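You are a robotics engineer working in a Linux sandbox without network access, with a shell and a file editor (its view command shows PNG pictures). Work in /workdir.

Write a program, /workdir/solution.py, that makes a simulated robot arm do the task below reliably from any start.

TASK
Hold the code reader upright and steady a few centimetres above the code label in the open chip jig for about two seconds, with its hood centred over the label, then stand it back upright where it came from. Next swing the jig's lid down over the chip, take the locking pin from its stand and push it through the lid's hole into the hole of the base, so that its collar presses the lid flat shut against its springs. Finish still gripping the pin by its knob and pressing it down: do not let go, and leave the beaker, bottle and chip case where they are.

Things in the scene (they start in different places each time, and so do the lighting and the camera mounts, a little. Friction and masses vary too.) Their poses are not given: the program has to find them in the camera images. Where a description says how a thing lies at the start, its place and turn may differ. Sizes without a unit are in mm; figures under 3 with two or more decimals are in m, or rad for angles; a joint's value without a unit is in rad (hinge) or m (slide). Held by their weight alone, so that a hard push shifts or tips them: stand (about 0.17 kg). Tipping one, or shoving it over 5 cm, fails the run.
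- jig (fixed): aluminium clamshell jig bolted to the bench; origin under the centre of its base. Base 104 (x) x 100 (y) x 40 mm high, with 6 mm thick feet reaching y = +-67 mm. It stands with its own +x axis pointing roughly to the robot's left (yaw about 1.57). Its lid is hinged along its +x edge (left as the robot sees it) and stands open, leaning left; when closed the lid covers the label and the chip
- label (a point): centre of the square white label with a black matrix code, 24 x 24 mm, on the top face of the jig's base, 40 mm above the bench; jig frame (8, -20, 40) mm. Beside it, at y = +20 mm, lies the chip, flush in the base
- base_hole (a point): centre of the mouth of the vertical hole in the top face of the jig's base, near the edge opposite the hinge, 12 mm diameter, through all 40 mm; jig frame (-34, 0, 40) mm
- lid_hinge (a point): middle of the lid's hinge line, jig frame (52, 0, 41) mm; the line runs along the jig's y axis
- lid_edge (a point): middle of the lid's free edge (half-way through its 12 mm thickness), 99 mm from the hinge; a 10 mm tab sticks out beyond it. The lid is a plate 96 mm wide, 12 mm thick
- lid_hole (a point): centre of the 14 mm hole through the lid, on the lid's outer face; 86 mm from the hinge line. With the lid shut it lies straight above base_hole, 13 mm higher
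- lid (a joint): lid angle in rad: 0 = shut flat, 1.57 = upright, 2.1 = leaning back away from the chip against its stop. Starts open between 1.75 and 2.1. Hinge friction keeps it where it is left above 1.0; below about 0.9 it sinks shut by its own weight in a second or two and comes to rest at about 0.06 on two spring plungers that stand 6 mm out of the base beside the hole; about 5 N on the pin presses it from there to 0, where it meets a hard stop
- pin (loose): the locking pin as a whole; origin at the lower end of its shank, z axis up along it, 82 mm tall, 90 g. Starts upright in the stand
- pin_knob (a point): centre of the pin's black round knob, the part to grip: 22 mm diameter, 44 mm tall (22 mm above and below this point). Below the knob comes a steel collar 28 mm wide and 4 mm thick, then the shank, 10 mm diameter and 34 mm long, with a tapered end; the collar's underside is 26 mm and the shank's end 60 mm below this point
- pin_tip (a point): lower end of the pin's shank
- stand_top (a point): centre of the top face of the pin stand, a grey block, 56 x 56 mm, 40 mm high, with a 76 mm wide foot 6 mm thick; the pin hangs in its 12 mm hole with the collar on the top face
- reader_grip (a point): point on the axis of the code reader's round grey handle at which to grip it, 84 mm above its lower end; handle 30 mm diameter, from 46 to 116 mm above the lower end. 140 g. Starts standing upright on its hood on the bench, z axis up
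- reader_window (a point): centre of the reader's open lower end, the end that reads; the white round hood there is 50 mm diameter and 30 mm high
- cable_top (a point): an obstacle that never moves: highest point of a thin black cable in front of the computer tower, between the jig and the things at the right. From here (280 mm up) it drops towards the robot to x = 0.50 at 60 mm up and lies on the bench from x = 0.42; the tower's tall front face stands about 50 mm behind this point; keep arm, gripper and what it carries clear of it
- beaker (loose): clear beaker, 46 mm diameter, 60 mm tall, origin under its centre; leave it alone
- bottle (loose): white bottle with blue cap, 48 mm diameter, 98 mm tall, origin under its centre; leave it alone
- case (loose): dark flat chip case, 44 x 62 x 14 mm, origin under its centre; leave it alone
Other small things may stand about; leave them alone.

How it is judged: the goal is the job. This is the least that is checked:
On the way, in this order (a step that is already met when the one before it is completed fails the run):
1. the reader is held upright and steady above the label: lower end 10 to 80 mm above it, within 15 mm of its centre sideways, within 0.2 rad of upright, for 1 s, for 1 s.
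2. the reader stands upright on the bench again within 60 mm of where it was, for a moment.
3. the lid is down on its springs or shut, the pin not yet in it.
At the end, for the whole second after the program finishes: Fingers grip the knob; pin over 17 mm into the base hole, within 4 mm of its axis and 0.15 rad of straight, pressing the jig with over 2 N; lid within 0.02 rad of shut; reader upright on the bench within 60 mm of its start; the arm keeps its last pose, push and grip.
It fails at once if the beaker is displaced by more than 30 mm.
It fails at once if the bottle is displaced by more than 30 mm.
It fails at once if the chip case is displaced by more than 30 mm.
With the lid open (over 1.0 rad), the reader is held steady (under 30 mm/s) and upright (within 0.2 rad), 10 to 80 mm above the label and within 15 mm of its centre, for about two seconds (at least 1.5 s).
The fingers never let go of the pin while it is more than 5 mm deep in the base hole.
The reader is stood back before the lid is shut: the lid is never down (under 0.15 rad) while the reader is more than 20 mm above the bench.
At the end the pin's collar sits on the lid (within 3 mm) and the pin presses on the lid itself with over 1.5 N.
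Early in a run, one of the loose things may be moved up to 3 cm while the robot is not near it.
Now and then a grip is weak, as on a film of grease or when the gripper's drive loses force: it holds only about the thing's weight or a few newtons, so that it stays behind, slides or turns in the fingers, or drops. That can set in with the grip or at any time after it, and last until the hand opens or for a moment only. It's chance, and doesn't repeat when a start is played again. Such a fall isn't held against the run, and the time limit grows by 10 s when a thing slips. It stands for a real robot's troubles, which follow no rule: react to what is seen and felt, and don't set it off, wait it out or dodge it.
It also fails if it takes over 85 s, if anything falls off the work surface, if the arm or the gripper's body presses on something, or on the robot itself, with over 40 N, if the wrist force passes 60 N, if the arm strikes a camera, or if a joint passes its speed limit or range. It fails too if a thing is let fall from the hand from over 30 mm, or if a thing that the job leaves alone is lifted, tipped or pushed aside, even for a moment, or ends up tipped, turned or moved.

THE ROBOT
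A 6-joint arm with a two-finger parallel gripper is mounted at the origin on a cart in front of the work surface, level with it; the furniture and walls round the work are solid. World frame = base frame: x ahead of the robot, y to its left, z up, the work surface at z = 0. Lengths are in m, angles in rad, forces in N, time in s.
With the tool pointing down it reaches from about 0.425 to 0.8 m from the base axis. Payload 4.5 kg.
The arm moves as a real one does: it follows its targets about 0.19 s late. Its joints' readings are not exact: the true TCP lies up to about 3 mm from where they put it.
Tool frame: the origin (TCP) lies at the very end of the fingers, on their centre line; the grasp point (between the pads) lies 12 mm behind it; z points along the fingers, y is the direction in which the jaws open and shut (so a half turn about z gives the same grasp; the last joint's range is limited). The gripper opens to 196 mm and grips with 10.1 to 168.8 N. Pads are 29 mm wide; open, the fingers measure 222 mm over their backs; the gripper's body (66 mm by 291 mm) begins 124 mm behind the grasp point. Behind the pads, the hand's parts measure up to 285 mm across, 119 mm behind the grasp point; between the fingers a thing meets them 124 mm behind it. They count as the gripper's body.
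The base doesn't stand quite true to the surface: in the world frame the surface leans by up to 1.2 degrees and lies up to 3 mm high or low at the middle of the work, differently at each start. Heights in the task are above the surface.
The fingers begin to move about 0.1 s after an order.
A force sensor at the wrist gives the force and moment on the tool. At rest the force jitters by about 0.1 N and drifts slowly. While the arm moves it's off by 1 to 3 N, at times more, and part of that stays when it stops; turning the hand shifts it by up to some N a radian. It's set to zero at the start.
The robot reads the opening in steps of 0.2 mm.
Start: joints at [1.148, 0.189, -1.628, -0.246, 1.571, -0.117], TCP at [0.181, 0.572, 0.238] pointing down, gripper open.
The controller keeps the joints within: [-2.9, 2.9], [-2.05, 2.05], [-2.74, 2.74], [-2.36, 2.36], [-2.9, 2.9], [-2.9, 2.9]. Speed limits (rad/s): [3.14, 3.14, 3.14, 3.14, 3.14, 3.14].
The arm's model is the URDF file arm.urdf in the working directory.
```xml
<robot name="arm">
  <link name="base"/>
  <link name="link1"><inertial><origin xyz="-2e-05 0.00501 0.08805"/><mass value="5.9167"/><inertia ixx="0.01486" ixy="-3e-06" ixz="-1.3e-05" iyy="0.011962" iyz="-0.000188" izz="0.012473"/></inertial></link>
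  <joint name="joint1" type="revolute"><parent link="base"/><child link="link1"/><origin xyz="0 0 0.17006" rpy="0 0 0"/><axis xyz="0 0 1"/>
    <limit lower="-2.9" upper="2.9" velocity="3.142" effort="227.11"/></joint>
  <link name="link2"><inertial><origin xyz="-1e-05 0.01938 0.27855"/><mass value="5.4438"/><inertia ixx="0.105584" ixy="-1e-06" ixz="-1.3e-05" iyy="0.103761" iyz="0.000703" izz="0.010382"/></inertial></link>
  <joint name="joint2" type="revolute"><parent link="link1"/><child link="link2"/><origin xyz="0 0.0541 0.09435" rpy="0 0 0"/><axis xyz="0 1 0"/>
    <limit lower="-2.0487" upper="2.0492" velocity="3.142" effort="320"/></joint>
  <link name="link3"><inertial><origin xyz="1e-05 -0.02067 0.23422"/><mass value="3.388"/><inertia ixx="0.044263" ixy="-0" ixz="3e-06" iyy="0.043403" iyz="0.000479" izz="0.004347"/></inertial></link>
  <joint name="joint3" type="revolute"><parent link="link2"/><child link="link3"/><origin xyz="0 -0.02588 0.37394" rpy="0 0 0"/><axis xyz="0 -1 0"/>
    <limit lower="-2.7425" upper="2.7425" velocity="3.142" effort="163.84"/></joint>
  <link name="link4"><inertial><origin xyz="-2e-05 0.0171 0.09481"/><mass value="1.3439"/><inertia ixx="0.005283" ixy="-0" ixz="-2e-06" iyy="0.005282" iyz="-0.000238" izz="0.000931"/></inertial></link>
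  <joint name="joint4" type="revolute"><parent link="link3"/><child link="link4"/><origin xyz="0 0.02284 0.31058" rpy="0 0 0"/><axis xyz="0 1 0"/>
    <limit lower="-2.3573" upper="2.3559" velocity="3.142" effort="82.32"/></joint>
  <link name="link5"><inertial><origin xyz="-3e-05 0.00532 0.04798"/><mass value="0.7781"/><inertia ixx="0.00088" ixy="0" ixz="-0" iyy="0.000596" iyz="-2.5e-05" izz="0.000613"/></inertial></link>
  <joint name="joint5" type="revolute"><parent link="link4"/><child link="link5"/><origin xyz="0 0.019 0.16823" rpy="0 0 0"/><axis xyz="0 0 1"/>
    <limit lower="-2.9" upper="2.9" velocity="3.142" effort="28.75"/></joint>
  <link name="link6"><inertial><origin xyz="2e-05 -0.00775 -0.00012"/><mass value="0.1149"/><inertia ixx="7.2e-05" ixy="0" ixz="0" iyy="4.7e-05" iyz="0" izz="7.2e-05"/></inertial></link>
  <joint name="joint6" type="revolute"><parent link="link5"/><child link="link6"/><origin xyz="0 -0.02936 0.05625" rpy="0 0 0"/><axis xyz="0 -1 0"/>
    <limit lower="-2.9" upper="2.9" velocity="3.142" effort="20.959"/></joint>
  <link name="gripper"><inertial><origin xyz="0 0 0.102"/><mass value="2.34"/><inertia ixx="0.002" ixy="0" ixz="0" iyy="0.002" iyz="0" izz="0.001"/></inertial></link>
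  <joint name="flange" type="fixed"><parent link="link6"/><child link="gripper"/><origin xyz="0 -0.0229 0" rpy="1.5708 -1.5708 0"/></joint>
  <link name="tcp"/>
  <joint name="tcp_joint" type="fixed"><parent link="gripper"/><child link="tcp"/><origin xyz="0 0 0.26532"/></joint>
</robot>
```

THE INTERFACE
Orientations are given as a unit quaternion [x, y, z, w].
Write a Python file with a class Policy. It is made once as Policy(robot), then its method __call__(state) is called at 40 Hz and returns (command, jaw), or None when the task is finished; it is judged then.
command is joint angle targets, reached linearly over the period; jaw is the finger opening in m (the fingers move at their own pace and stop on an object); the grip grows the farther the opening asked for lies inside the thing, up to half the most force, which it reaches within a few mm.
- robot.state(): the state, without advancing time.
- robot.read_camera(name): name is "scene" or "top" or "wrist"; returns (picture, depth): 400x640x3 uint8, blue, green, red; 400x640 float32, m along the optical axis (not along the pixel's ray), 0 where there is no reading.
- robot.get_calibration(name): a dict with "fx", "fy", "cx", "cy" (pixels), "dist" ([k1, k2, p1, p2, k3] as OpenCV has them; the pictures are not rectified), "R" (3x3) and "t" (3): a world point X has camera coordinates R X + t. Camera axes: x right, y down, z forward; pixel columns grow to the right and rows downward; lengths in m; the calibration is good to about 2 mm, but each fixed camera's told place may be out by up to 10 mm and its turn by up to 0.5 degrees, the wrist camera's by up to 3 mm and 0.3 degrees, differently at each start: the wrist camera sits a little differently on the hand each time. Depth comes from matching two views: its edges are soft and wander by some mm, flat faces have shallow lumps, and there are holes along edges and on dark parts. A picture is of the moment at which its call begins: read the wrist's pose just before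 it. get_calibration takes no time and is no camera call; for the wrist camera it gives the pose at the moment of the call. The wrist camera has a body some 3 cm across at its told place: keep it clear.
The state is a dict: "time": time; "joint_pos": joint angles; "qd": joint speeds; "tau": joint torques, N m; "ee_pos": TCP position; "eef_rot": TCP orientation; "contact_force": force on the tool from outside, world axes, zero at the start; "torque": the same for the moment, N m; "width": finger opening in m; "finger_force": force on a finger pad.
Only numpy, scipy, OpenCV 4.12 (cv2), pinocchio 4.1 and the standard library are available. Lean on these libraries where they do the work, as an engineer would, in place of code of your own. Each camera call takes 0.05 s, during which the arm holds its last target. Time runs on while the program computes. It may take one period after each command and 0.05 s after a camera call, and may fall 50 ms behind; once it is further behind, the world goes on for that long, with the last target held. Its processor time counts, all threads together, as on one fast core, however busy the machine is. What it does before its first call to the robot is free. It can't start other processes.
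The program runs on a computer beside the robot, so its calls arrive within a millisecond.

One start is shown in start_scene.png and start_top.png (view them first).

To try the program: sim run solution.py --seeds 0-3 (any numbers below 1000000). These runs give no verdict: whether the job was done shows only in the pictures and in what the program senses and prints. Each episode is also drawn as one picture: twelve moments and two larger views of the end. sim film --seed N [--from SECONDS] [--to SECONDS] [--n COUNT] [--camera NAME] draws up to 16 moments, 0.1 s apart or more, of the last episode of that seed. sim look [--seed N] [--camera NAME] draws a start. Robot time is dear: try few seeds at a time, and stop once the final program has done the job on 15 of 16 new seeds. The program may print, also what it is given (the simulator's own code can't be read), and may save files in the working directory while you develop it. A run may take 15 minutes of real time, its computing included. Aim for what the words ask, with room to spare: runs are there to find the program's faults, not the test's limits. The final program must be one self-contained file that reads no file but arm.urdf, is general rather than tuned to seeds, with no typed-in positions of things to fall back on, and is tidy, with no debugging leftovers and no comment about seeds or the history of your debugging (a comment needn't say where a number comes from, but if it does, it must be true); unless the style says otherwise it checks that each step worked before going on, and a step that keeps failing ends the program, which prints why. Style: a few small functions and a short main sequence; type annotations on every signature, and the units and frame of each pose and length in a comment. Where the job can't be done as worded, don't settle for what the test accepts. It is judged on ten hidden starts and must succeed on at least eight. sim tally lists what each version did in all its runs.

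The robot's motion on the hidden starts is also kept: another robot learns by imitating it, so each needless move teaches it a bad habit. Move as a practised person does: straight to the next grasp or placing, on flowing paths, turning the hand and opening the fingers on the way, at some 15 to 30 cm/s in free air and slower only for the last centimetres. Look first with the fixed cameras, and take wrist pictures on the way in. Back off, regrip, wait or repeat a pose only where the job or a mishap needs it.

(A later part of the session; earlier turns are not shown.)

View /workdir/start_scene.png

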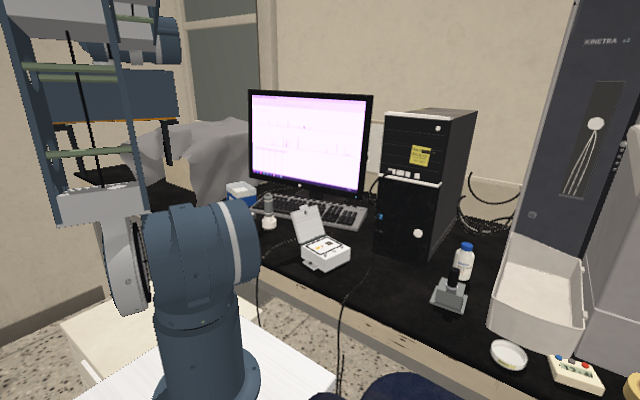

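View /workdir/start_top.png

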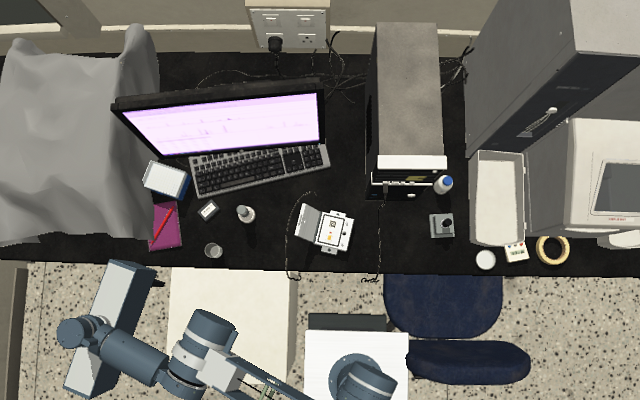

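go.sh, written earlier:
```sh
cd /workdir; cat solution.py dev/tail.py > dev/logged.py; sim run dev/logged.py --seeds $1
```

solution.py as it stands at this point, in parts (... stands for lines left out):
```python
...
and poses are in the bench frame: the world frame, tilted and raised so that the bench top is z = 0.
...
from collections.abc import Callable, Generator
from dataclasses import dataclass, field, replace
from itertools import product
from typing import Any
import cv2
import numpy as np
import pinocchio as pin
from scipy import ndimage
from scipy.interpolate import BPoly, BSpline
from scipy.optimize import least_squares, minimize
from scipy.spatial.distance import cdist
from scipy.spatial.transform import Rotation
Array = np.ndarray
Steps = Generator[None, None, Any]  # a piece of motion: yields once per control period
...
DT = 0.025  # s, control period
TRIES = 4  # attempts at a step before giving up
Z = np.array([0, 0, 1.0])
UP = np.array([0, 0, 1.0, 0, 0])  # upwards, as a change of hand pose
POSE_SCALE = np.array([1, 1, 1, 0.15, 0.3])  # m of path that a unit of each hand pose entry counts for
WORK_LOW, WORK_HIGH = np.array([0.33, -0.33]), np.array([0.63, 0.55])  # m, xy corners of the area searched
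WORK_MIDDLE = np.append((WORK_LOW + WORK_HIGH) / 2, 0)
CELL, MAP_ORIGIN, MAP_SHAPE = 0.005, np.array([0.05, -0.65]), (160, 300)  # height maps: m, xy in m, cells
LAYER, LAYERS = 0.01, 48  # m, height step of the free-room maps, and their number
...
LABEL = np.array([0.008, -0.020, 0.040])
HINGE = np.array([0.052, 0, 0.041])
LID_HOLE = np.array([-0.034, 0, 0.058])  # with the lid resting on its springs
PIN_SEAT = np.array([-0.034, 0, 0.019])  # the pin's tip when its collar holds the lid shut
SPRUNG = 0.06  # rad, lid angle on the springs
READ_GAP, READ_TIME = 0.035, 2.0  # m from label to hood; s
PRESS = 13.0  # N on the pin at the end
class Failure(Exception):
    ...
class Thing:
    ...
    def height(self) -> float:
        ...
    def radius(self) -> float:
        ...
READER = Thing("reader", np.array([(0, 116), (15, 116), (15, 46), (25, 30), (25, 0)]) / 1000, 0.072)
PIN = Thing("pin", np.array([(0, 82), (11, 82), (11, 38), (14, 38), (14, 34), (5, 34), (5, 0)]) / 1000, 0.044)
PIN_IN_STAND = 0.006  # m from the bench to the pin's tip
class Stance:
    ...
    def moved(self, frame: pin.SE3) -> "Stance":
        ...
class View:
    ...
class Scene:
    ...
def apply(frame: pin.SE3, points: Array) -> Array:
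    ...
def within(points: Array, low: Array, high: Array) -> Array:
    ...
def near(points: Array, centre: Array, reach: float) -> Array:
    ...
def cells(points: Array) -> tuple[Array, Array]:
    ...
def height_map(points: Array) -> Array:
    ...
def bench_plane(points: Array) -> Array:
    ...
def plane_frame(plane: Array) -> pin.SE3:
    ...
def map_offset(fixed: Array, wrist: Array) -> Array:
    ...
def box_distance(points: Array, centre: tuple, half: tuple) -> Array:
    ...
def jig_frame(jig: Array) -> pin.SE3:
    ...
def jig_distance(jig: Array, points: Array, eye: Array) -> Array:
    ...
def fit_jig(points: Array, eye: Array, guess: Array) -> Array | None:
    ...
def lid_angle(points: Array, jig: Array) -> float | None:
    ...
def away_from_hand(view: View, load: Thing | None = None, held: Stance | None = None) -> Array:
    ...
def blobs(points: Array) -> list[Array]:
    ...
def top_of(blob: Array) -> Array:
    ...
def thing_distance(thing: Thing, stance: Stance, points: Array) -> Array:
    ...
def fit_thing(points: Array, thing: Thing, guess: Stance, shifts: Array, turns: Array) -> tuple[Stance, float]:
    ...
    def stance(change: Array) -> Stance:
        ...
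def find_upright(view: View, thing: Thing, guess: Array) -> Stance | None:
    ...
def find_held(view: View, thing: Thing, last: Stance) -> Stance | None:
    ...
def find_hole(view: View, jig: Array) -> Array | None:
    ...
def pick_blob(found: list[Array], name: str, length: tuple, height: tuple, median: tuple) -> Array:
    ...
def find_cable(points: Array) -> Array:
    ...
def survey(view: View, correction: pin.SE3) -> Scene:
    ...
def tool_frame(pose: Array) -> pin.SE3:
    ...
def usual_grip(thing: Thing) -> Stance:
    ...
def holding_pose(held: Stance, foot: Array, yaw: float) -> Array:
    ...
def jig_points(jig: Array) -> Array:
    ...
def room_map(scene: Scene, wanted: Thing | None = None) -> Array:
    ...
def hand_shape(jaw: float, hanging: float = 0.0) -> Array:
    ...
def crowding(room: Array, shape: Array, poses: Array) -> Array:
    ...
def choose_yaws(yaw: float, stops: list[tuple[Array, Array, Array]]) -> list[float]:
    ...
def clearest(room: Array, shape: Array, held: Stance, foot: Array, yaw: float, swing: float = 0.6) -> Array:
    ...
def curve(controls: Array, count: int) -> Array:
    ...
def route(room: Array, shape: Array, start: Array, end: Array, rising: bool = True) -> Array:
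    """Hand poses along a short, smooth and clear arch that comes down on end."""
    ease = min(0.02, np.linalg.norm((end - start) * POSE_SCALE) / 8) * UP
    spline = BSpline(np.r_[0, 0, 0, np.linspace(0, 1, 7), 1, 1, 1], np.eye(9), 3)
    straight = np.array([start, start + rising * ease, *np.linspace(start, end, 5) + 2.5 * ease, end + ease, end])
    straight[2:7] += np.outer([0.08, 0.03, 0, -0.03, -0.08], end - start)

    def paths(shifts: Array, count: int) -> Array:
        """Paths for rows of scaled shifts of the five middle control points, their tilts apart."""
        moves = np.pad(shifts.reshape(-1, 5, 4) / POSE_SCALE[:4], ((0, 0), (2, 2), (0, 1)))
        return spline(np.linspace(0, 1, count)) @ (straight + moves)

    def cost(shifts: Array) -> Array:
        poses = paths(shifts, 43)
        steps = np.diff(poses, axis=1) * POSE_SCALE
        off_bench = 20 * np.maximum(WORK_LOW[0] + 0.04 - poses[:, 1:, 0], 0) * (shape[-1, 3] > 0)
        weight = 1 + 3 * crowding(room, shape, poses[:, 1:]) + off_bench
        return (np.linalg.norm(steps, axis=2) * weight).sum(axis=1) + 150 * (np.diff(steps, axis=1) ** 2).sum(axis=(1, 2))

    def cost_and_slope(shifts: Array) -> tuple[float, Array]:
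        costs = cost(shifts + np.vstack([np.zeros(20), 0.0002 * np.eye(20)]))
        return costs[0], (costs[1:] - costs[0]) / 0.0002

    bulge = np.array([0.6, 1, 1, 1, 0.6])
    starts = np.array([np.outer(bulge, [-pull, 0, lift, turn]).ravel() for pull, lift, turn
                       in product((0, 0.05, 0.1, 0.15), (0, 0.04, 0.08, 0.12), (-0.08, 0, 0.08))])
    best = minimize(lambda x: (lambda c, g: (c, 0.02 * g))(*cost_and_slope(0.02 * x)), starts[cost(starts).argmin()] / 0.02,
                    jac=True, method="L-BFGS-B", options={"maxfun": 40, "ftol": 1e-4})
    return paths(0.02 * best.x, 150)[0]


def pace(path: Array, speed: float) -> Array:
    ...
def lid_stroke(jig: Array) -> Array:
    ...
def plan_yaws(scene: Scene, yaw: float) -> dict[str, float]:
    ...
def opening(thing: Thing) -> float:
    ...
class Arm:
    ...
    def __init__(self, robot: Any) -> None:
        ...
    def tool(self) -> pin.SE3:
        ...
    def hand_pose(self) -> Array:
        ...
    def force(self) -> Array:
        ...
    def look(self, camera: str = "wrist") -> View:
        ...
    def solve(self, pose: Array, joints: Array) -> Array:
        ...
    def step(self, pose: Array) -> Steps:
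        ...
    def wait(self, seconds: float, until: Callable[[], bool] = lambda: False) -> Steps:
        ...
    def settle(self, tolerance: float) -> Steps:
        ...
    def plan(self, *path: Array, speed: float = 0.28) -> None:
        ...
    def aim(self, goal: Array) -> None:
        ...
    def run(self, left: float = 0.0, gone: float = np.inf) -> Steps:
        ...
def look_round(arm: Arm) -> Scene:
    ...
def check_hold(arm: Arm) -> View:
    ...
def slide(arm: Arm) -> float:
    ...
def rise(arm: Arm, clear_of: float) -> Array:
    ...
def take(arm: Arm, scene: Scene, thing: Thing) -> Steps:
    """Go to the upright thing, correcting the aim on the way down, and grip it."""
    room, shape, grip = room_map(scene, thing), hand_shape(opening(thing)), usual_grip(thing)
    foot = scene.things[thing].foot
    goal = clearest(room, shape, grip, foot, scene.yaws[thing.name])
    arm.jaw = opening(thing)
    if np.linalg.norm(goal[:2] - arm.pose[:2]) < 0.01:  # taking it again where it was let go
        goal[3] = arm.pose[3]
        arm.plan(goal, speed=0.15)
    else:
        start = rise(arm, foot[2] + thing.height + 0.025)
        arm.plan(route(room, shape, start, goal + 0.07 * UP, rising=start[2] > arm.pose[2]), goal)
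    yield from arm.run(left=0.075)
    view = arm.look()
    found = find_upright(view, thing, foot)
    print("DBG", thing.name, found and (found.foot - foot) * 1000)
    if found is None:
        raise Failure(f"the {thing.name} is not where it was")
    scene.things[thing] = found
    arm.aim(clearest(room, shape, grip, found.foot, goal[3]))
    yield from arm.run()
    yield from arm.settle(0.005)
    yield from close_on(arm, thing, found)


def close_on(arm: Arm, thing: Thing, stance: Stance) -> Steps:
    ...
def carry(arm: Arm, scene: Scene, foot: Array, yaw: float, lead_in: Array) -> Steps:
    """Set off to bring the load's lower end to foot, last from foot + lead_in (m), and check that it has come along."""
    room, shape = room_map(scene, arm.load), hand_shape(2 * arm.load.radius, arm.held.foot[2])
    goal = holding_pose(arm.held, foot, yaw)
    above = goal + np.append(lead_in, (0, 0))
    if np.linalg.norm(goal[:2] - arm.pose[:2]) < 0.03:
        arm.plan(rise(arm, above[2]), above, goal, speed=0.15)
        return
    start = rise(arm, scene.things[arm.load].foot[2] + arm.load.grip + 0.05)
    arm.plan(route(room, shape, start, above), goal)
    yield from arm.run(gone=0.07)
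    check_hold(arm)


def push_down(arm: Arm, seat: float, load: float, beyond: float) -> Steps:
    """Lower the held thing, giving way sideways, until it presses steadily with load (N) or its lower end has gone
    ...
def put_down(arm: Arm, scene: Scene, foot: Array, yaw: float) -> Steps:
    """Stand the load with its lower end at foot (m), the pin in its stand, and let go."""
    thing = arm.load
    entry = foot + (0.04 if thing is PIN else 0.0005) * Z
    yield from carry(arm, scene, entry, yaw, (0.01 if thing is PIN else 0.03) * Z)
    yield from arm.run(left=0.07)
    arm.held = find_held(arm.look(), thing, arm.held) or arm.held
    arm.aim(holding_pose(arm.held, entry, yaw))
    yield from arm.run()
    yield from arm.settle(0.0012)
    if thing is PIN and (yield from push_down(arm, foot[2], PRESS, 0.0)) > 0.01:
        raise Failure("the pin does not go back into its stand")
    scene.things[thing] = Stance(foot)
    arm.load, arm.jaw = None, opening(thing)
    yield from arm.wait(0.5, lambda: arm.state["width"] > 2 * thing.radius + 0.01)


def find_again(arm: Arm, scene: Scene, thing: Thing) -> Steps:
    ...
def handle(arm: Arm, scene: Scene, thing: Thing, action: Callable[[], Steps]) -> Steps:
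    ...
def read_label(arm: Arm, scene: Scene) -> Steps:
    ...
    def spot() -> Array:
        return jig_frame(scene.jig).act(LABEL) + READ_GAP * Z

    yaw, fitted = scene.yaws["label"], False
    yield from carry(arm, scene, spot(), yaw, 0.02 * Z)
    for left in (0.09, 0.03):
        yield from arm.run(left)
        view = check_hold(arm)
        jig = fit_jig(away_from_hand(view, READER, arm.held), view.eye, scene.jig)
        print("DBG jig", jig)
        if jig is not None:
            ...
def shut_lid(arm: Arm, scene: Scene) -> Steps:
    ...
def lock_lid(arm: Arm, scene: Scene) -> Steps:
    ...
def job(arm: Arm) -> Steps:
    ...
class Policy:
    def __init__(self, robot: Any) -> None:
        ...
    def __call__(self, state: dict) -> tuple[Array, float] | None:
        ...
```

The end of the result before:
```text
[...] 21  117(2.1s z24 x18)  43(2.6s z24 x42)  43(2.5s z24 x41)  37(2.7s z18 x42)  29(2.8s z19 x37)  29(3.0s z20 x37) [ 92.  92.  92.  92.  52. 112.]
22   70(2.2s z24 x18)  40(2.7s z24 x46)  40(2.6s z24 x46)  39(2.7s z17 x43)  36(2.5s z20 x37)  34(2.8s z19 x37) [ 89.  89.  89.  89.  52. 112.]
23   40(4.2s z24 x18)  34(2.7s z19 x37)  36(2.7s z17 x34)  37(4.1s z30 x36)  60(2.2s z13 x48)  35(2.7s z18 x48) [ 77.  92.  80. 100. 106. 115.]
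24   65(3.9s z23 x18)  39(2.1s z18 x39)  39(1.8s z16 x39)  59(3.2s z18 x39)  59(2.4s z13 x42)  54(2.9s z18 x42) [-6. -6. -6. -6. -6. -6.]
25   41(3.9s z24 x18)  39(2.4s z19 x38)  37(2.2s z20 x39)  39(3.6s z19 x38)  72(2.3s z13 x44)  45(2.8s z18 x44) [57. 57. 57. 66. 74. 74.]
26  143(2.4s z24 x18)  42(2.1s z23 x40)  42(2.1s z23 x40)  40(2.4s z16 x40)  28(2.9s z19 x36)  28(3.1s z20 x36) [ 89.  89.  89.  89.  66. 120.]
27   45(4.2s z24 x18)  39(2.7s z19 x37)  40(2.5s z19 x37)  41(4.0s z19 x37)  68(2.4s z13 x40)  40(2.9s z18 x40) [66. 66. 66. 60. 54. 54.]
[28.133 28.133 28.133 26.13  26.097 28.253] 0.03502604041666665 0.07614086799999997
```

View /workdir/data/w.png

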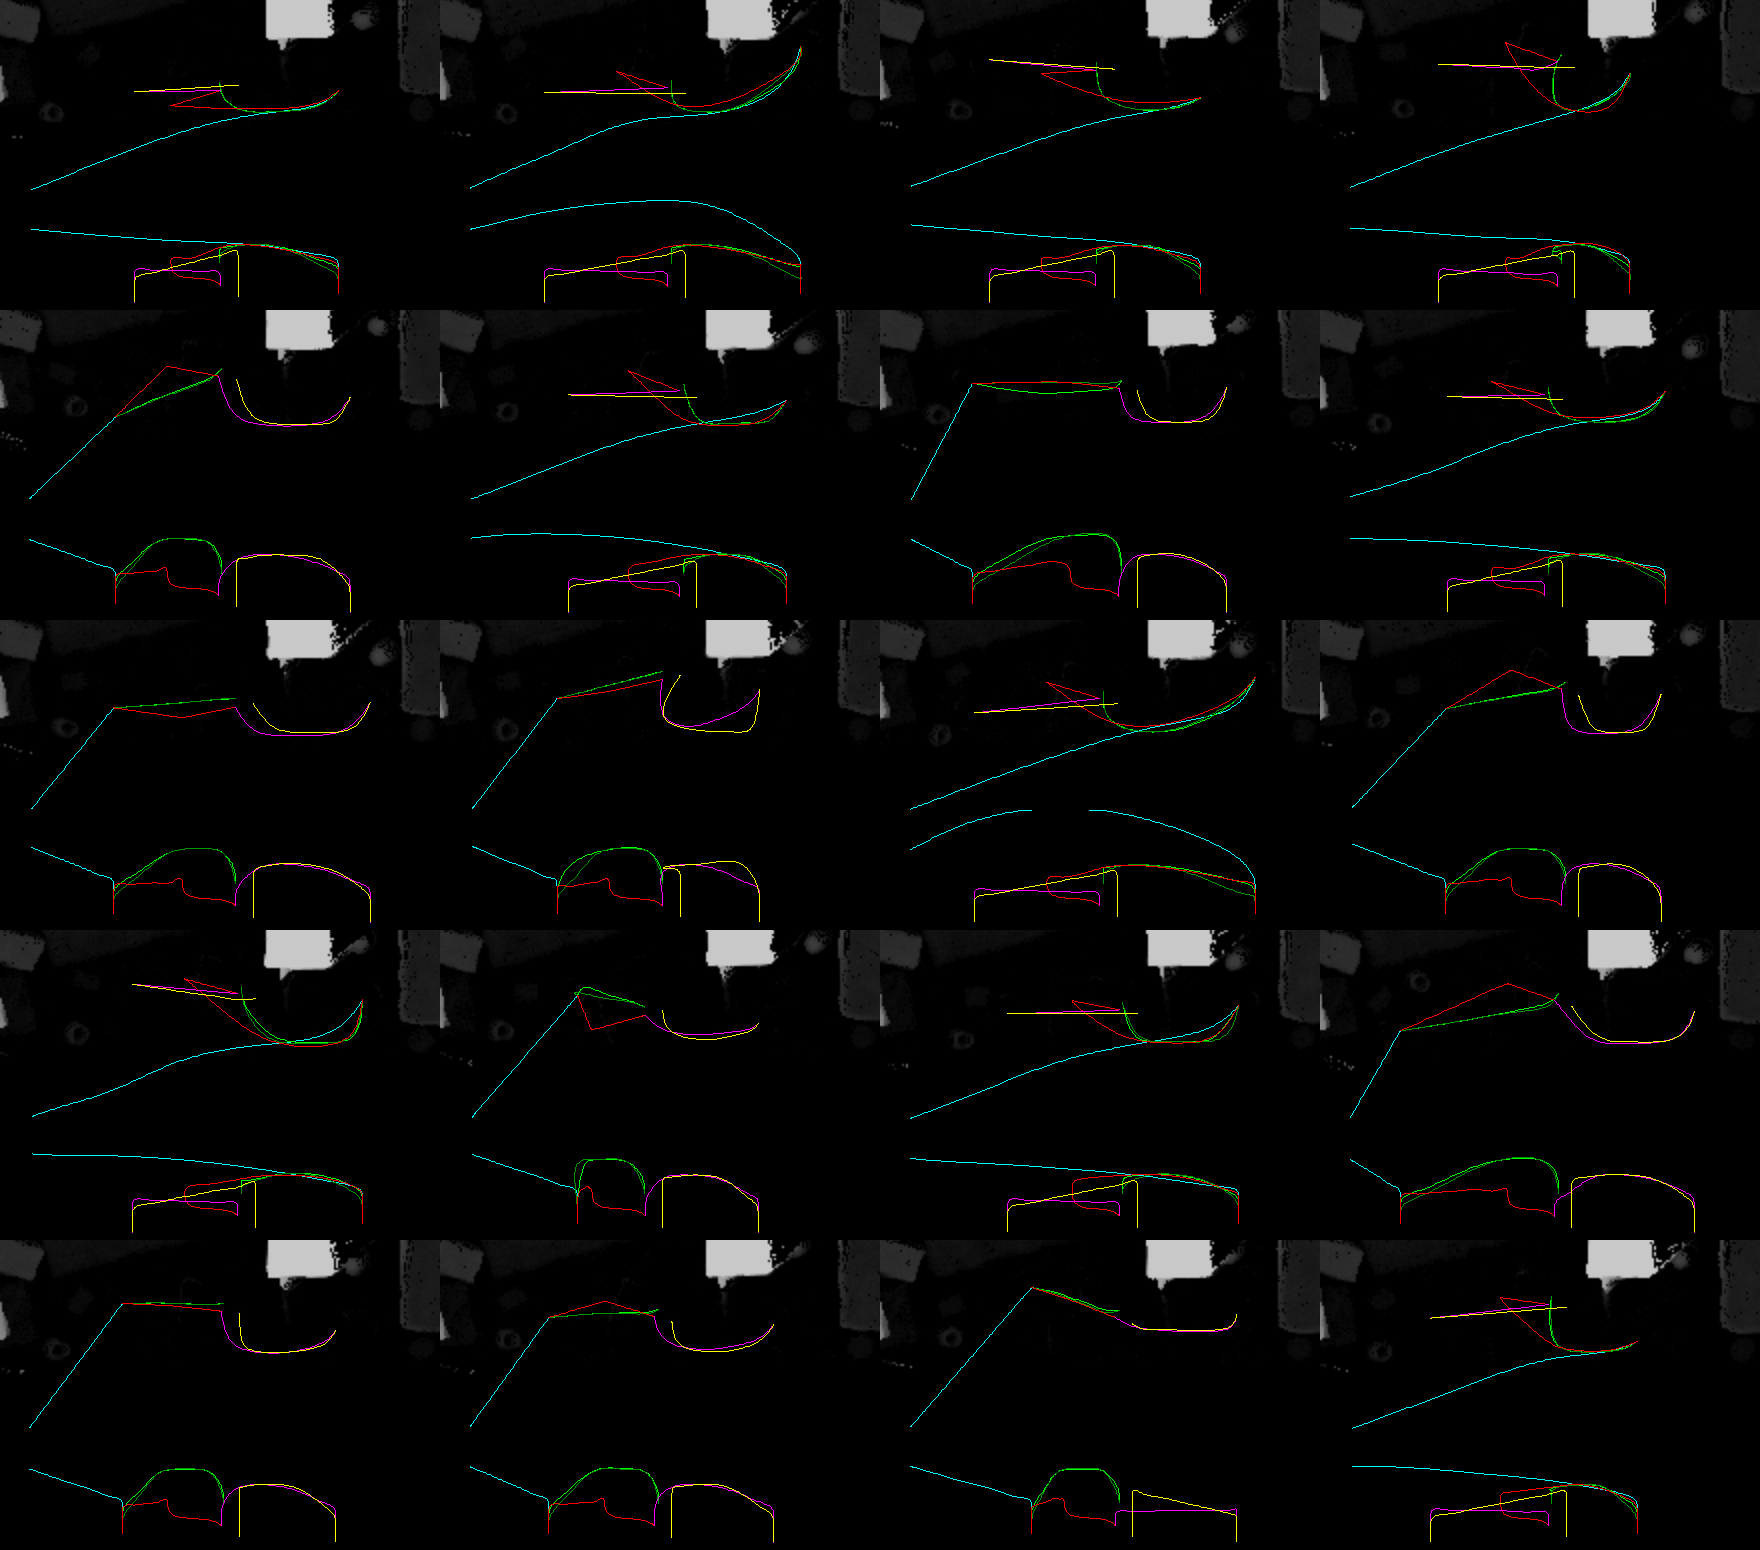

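```bash
cd /workdir; python3 - <<'E'
s=open('solution.py').read()
def rep(a,b):
    global s
    assert s.count(a)==1,a
    s=s.replace(a,b)
rep("ease = min(0.02,","ease = min(0.028,");rep("+ 2.5 * ease","+ 2 * ease");rep("+ 150 * (np.diff","+ 250 * (np.diff")
rep("""    yield from arm.run(left=0.075)
""","""    yield from arm.run(left=0.07)
""")
rep("""    arm.aim(clearest(room, shape, grip, found.foot, goal[3]))
""","""    goal = clearest(room, shape, grip, found.foot, goal[3])
    if np.linalg.norm((goal - arm.queue[-1]) * POSE_SCALE) < 0.013:
        arm.aim(goal)
    else:  # it has been moved: get over it before going on down
        arm.plan(curve([arm.pose, *[goal + max(arm.pose[2] - goal[2], 0.07) * UP] * 3, goal], 30), speed=0.15)
""")
rep("""    check_hold(arm)


def push_down""","""    check_hold(arm)
    arm.aim(holding_pose(arm.held, foot, yaw))


def push_down""")
open('solution.py','w').write(s)
E
bash dev/go.sh 9,12,15-20
```

```text
seed 9: ran (24.67 s, 0.2 s of it while the program computed)
  peaks (forces smoothed over 0.04 s; joint_speed as a share of its limit): {'wrist_N': 24.35, 'joint_speed': 0.28}
  printed:
    [ 0.5041  0.0824 -0.0005  1.8039  1.9832] [array([0.4538, 0.3572, 0.    ]), array([ 0.4768, -0.1498,  0.006 ])] [74. 74. 74. 74. 43. 95.]
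    DBG reader [ 3.8335  2.9425 -0.5416]
    DBG jig None
    DBG jig [0.4989 0.0803 0.0005 1.7394 2.0025]
    DBG lid 0.6547031147847822
    DBG pin [ 1.2843  1.8843 -0.879 ]
    DBG hole [0.5052 0.0485 0.0578] [0.5046 0.0468 0.0585] [ 0.2877  0.4987 44.492 ]
    DBG hole [0.5057 0.0489 0.0577] [0.5046 0.0468 0.0585] [ 0.1103  0.4343 44.617 ]
    DBG pushed [ 0.8804 -1.0487  9.8323] to go -0.7
    DBG tip above seat -0.6
    data/run_6560630120.pkl end 23.3
seed 12: ran (27.67 s, 0.42 s of it while the program computed)
  peaks (forces smoothed over 0.04 s; joint_speed as a share of its limit): {'wrist_N': 15.07, 'joint_speed': 0.35}
  printed:
    [ 0.4885  0.0442 -0.001   1.2901  2.0672] [array([ 0.4751, -0.2556,  0.    ]), array([0.5143, 0.3189, 0.006 ])] [ 89.  97.  92. 129. 132. 129.]
    DBG reader [ 6.4973 -3.2762  0.66  ]
    DBG jig [0.4888 0.0445 0.0014 1.3148 2.1058]
    DBG jig [0.4886 0.0444 0.0015 1.3204 2.1128]
    DBG lid 0.6695661758968268
    DBG pin [2.0588 0.6283 0.0817]
    DBG hole [0.4794 0.0138 0.0592] [0.4802 0.0115 0.0595] [ 1.0268 -1.7073 44.4764]
    DBG hole [0.4793 0.0129 0.0593] [0.4802 0.0115 0.0595] [ 1.0234 -1.0414 44.429 ]
    DBG pushed [-3.2039 -0.4367 16.4767] to go -0.7
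    DBG tip above seat -0.6
    data/run_6550456035.pkl end 26.3
seed 15: ran (25.37 s, 0.34 s of it while the program computed)
  peaks (forces smoothed over 0.04 s; joint_speed as a share of its limit): {'wrist_N': 21.73, 'joint_speed': 0.29}
  printed:
    [ 0.4716  0.0528 -0.0017  1.2393  1.844 ] [array([0.3983, 0.4485, 0.    ]), array([ 0.4465, -0.2856,  0.006 ])] [ 97.  97.  97.  97.  97. 109.]
    DBG reader [-2.7843  5.4063 -1.6899]
    DBG 3.3 held [ 0.7429 -3.6385 72.2521] 0.0
    DBG jig [0.4652 0.0563 0.0003 1.2007 1.8562]
    DBG jig [ 0.4659  0.0558 -0.0013  1.2199  1.8518]
    DBG lid 0.648403027268543
    DBG pin [ 0.4305 -0.6737 -3.1815]
    DBG 18.1 held [ 1.826  -3.6125 44.7502] -0.001
    DBG hole [0.4545 0.0254 0.0561] [0.4542 0.0239 0.0567] [ 1.99   -4.0434 44.7405]
    DBG hole [0.4545 0.0262 0.0561] [0.4542 0.0239 0.0567] [ 1.8007 -3.1949 44.7365]
    DBG pushed [ 1.2631  0.0248 10.7398] to go -0.3
    DBG tip above seat -0.3
    data/run_6561507571.pkl end 24.0
seed 16: ran (26.37 s, 0.32 s of it while the program computed)
  peaks (forces smoothed over 0.04 s; joint_speed as a share of its limit): {'wrist_N': 23.56, 'joint_speed': 0.28}
  printed:
    [0.4871 0.0661 0.0002 1.4306 1.832 ] [array([ 0.3966, -0.1437,  0.    ]), array([0.4548, 0.373 , 0.006 ])] [ 52.  83.  52.  80.  92. 106.]
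    DBG reader [1.5253 2.0361 0.1135]
    DBG jig [0.4857 0.0693 0.0017 1.4412 1.8184]
    DBG jig [0.4848 0.07   0.0016 1.4328 1.8215]
    DBG lid 0.6856161733629768
    DBG pin [-0.3554  3.9527  1.4256]
    DBG hole [0.4814 0.0391 0.0591] [0.4802 0.0363 0.0596] [-0.2692 -0.346  44.6062]
    DBG hole [0.481  0.0396 0.0589] [0.4802 0.0363 0.0596] [ 0.0448 -0.6279 44.6132]
    DBG pushed [-3.236  -0.6009 15.702 ] to go -0.9
    DBG tip above seat -0.9
    data/run_6557344169.pkl end 25.0
seed 17: ran (23.62 s, 0.23 s of it while the program computed)
  peaks (forces smoothed over 0.04 s; joint_speed as a share of its limit): {'wrist_N': 31.26, 'joint_speed': 0.29}
  printed:
    [ 0.4709  0.0852 -0.0002  1.4646  1.9609] [array([0.4913, 0.3435, 0.    ]), array([ 0.4235, -0.1894,  0.006 ])] [74. 74. 74. 74. 60. 92.]
    DBG reader [-1.2808  4.6994  0.0307]
    DBG jig None
    DBG jig [0.4666 0.0928 0.0005 1.4536 1.97  ]
    DBG lid 0.6778883747596791
    DBG pin [ 0.7305  7.2869 -0.3865]
    DBG hole [0.4624 0.0598 0.0582] [0.4627 0.059  0.0585] [ 0.3063 -0.6832 44.4124]
    DBG hole [0.4631 0.0608 0.0581] [0.4627 0.059  0.0585] [ 0.3774 -0.946  44.3721]
    DBG pushed [-3.482  -0.944  16.1269] to go -0.1
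    DBG tip above seat -0.1
    data/run_6585772803.pkl end 22.2
seed 18: ran (23.85 s, 0.15 s of it while the program computed)
  peaks (forces smoothed over 0.04 s; joint_speed as a share of its limit): {'wrist_N': 28.5, 'joint_speed': 0.32}
  printed:
    [0.4524 0.0508 0.0013 1.2049 1.9784] [array([0.5311, 0.2707, 0.    ]), array([ 0.4638, -0.2416,  0.006 ])] [-23. -23. -23. -20.  -6.  -6.]
    DBG reader [1.6113 5.4373 0.3418]
    DBG jig [0.4486 0.051  0.0013 1.249  2.0042]
    DBG jig [0.4491 0.0523 0.0014 1.2477 1.9882]
    DBG lid 0.7051530722799072
    DBG pin [-0.4529 -0.1988  0.9133]
    DBG hole [0.4406 0.0191 0.0595] [0.4383 0.0201 0.0594] [ 0.0053 -0.0788 44.5776]
    DBG hole [0.4403 0.0191 0.0595] [0.4383 0.0201 0.0594] [ 0.0945  0.405  44.5104]
    DBG pushed [-3.0095 -0.5557 14.9021] to go -0.7
    DBG tip above seat -0.8
    data/run_6597498135.pkl end 22.5
seed 19: ran (23.59 s, 0.24 s of it while the program computed)
  peaks (forces smoothed over 0.04 s; joint_speed as a share of its limit): {'wrist_N': 30.29, 'joint_speed': 0.28}
  printed:
    [ 0.4548  0.1028 -0.0006  1.2663  1.9128] [array([0.456 , 0.3781, 0.    ]), array([ 0.4373, -0.1839,  0.006 ])] [72. 72. 69. 66. 54. 86.]
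    DBG reader [ 2.798   1.0122 -1.3287]
    DBG jig None
    DBG jig [0.4491 0.107  0.0004 1.2303 1.9162]
    DBG lid 0.6517288172178339
    DBG pin [-5.0633  1.5134 -0.0684]
    DBG 18.0 held [ 0.3343 -2.3497 49.5467] -0.0
    DBG hole [0.4383 0.0755 0.0582] [0.4377 0.075  0.0584] [ 0.3343 -2.3497 49.5467]
    DBG hole [0.4389 0.0754 0.0581] [0.4377 0.075  0.0584] [ 0.4225 -2.5899 49.5409]
    DBG pushed [-2.2094 -0.9077 15.035 ] to go -0.5
    DBG tip above seat -0.6
    data/run_6601446126.pkl end 22.2
    WEAK 4 [[16.5917, 11.73288345336914, 0.02171, 0.006999999999999999], [16.6417, 7.399869784712791, 0.02171, 0.006999999999999999], [16.6667, 7.085734382271767, 0.02171, 0.006999999999999999]]
seed 20: ran (24.26 s, 0.23 s of it while the program computed)
  peaks (forces smoothed over 0.04 s; joint_speed as a share of its limit): {'wrist_N': 16.0, 'joint_speed': 0.26}
  printed:
    [ 0.4298  0.1004 -0.0003  1.5868  1.802 ] [array([0.4468, 0.3044, 0.    ]), array([ 0.4199, -0.2275,  0.006 ])] [77. 77. 77. 77. 77. 83.]
    DBG reader [-1.4963  5.8928  0.5374]
    DBG jig None
    DBG jig [0.4253 0.1042 0.0007 1.5658 1.7725]
    DBG lid 0.6817449769240869
    DBG pin [ 0.5378  4.6991 -2.2696]
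    DBG hole [0.4257 0.0728 0.0579] [0.4251 0.0702 0.0587] [ 1.7681 -0.0927 44.9538]
    DBG hole [0.4266 0.0728 0.0579] [0.4251 0.0702 0.0587] [ 1.9204 -0.0364 44.9731]
    DBG pushed [-3.5349 -0.5457 16.3325] to go -10.4
    DBG 22.9 held [ 1.8987 -0.2318 35.4526] -0.0
    DBG tip above seat -0.9
    data/run_6607053136.pkl end 22.9
    WEAK 271 [[16.0083, 35.43850243091583, 0.021209, 0.006999999999999999], [19.5333, 12.477483004331589, 0.02171, 0.006999999999999999], [22.9083, 12.831123936921358, 0.021877, 0.006999999999999999]]
seed 9 drawn, picture: /workdir/pics/film_53_9.png
seed 12 drawn, picture: /workdir/pics/film_53_12.png
seed 15 drawn, picture: /workdir/pics/film_53_15.png
seed 16 drawn, picture: /workdir/pics/film_53_16.png
seed 17 drawn, picture: /workdir/pics/film_53_17.png
seed 18 drawn, picture: /workdir/pics/film_53_18.png
seed 19 drawn, picture: /workdir/pics/film_53_19.png
seed 20 drawn, picture: /workdir/pics/film_53_20.png
8 run
```

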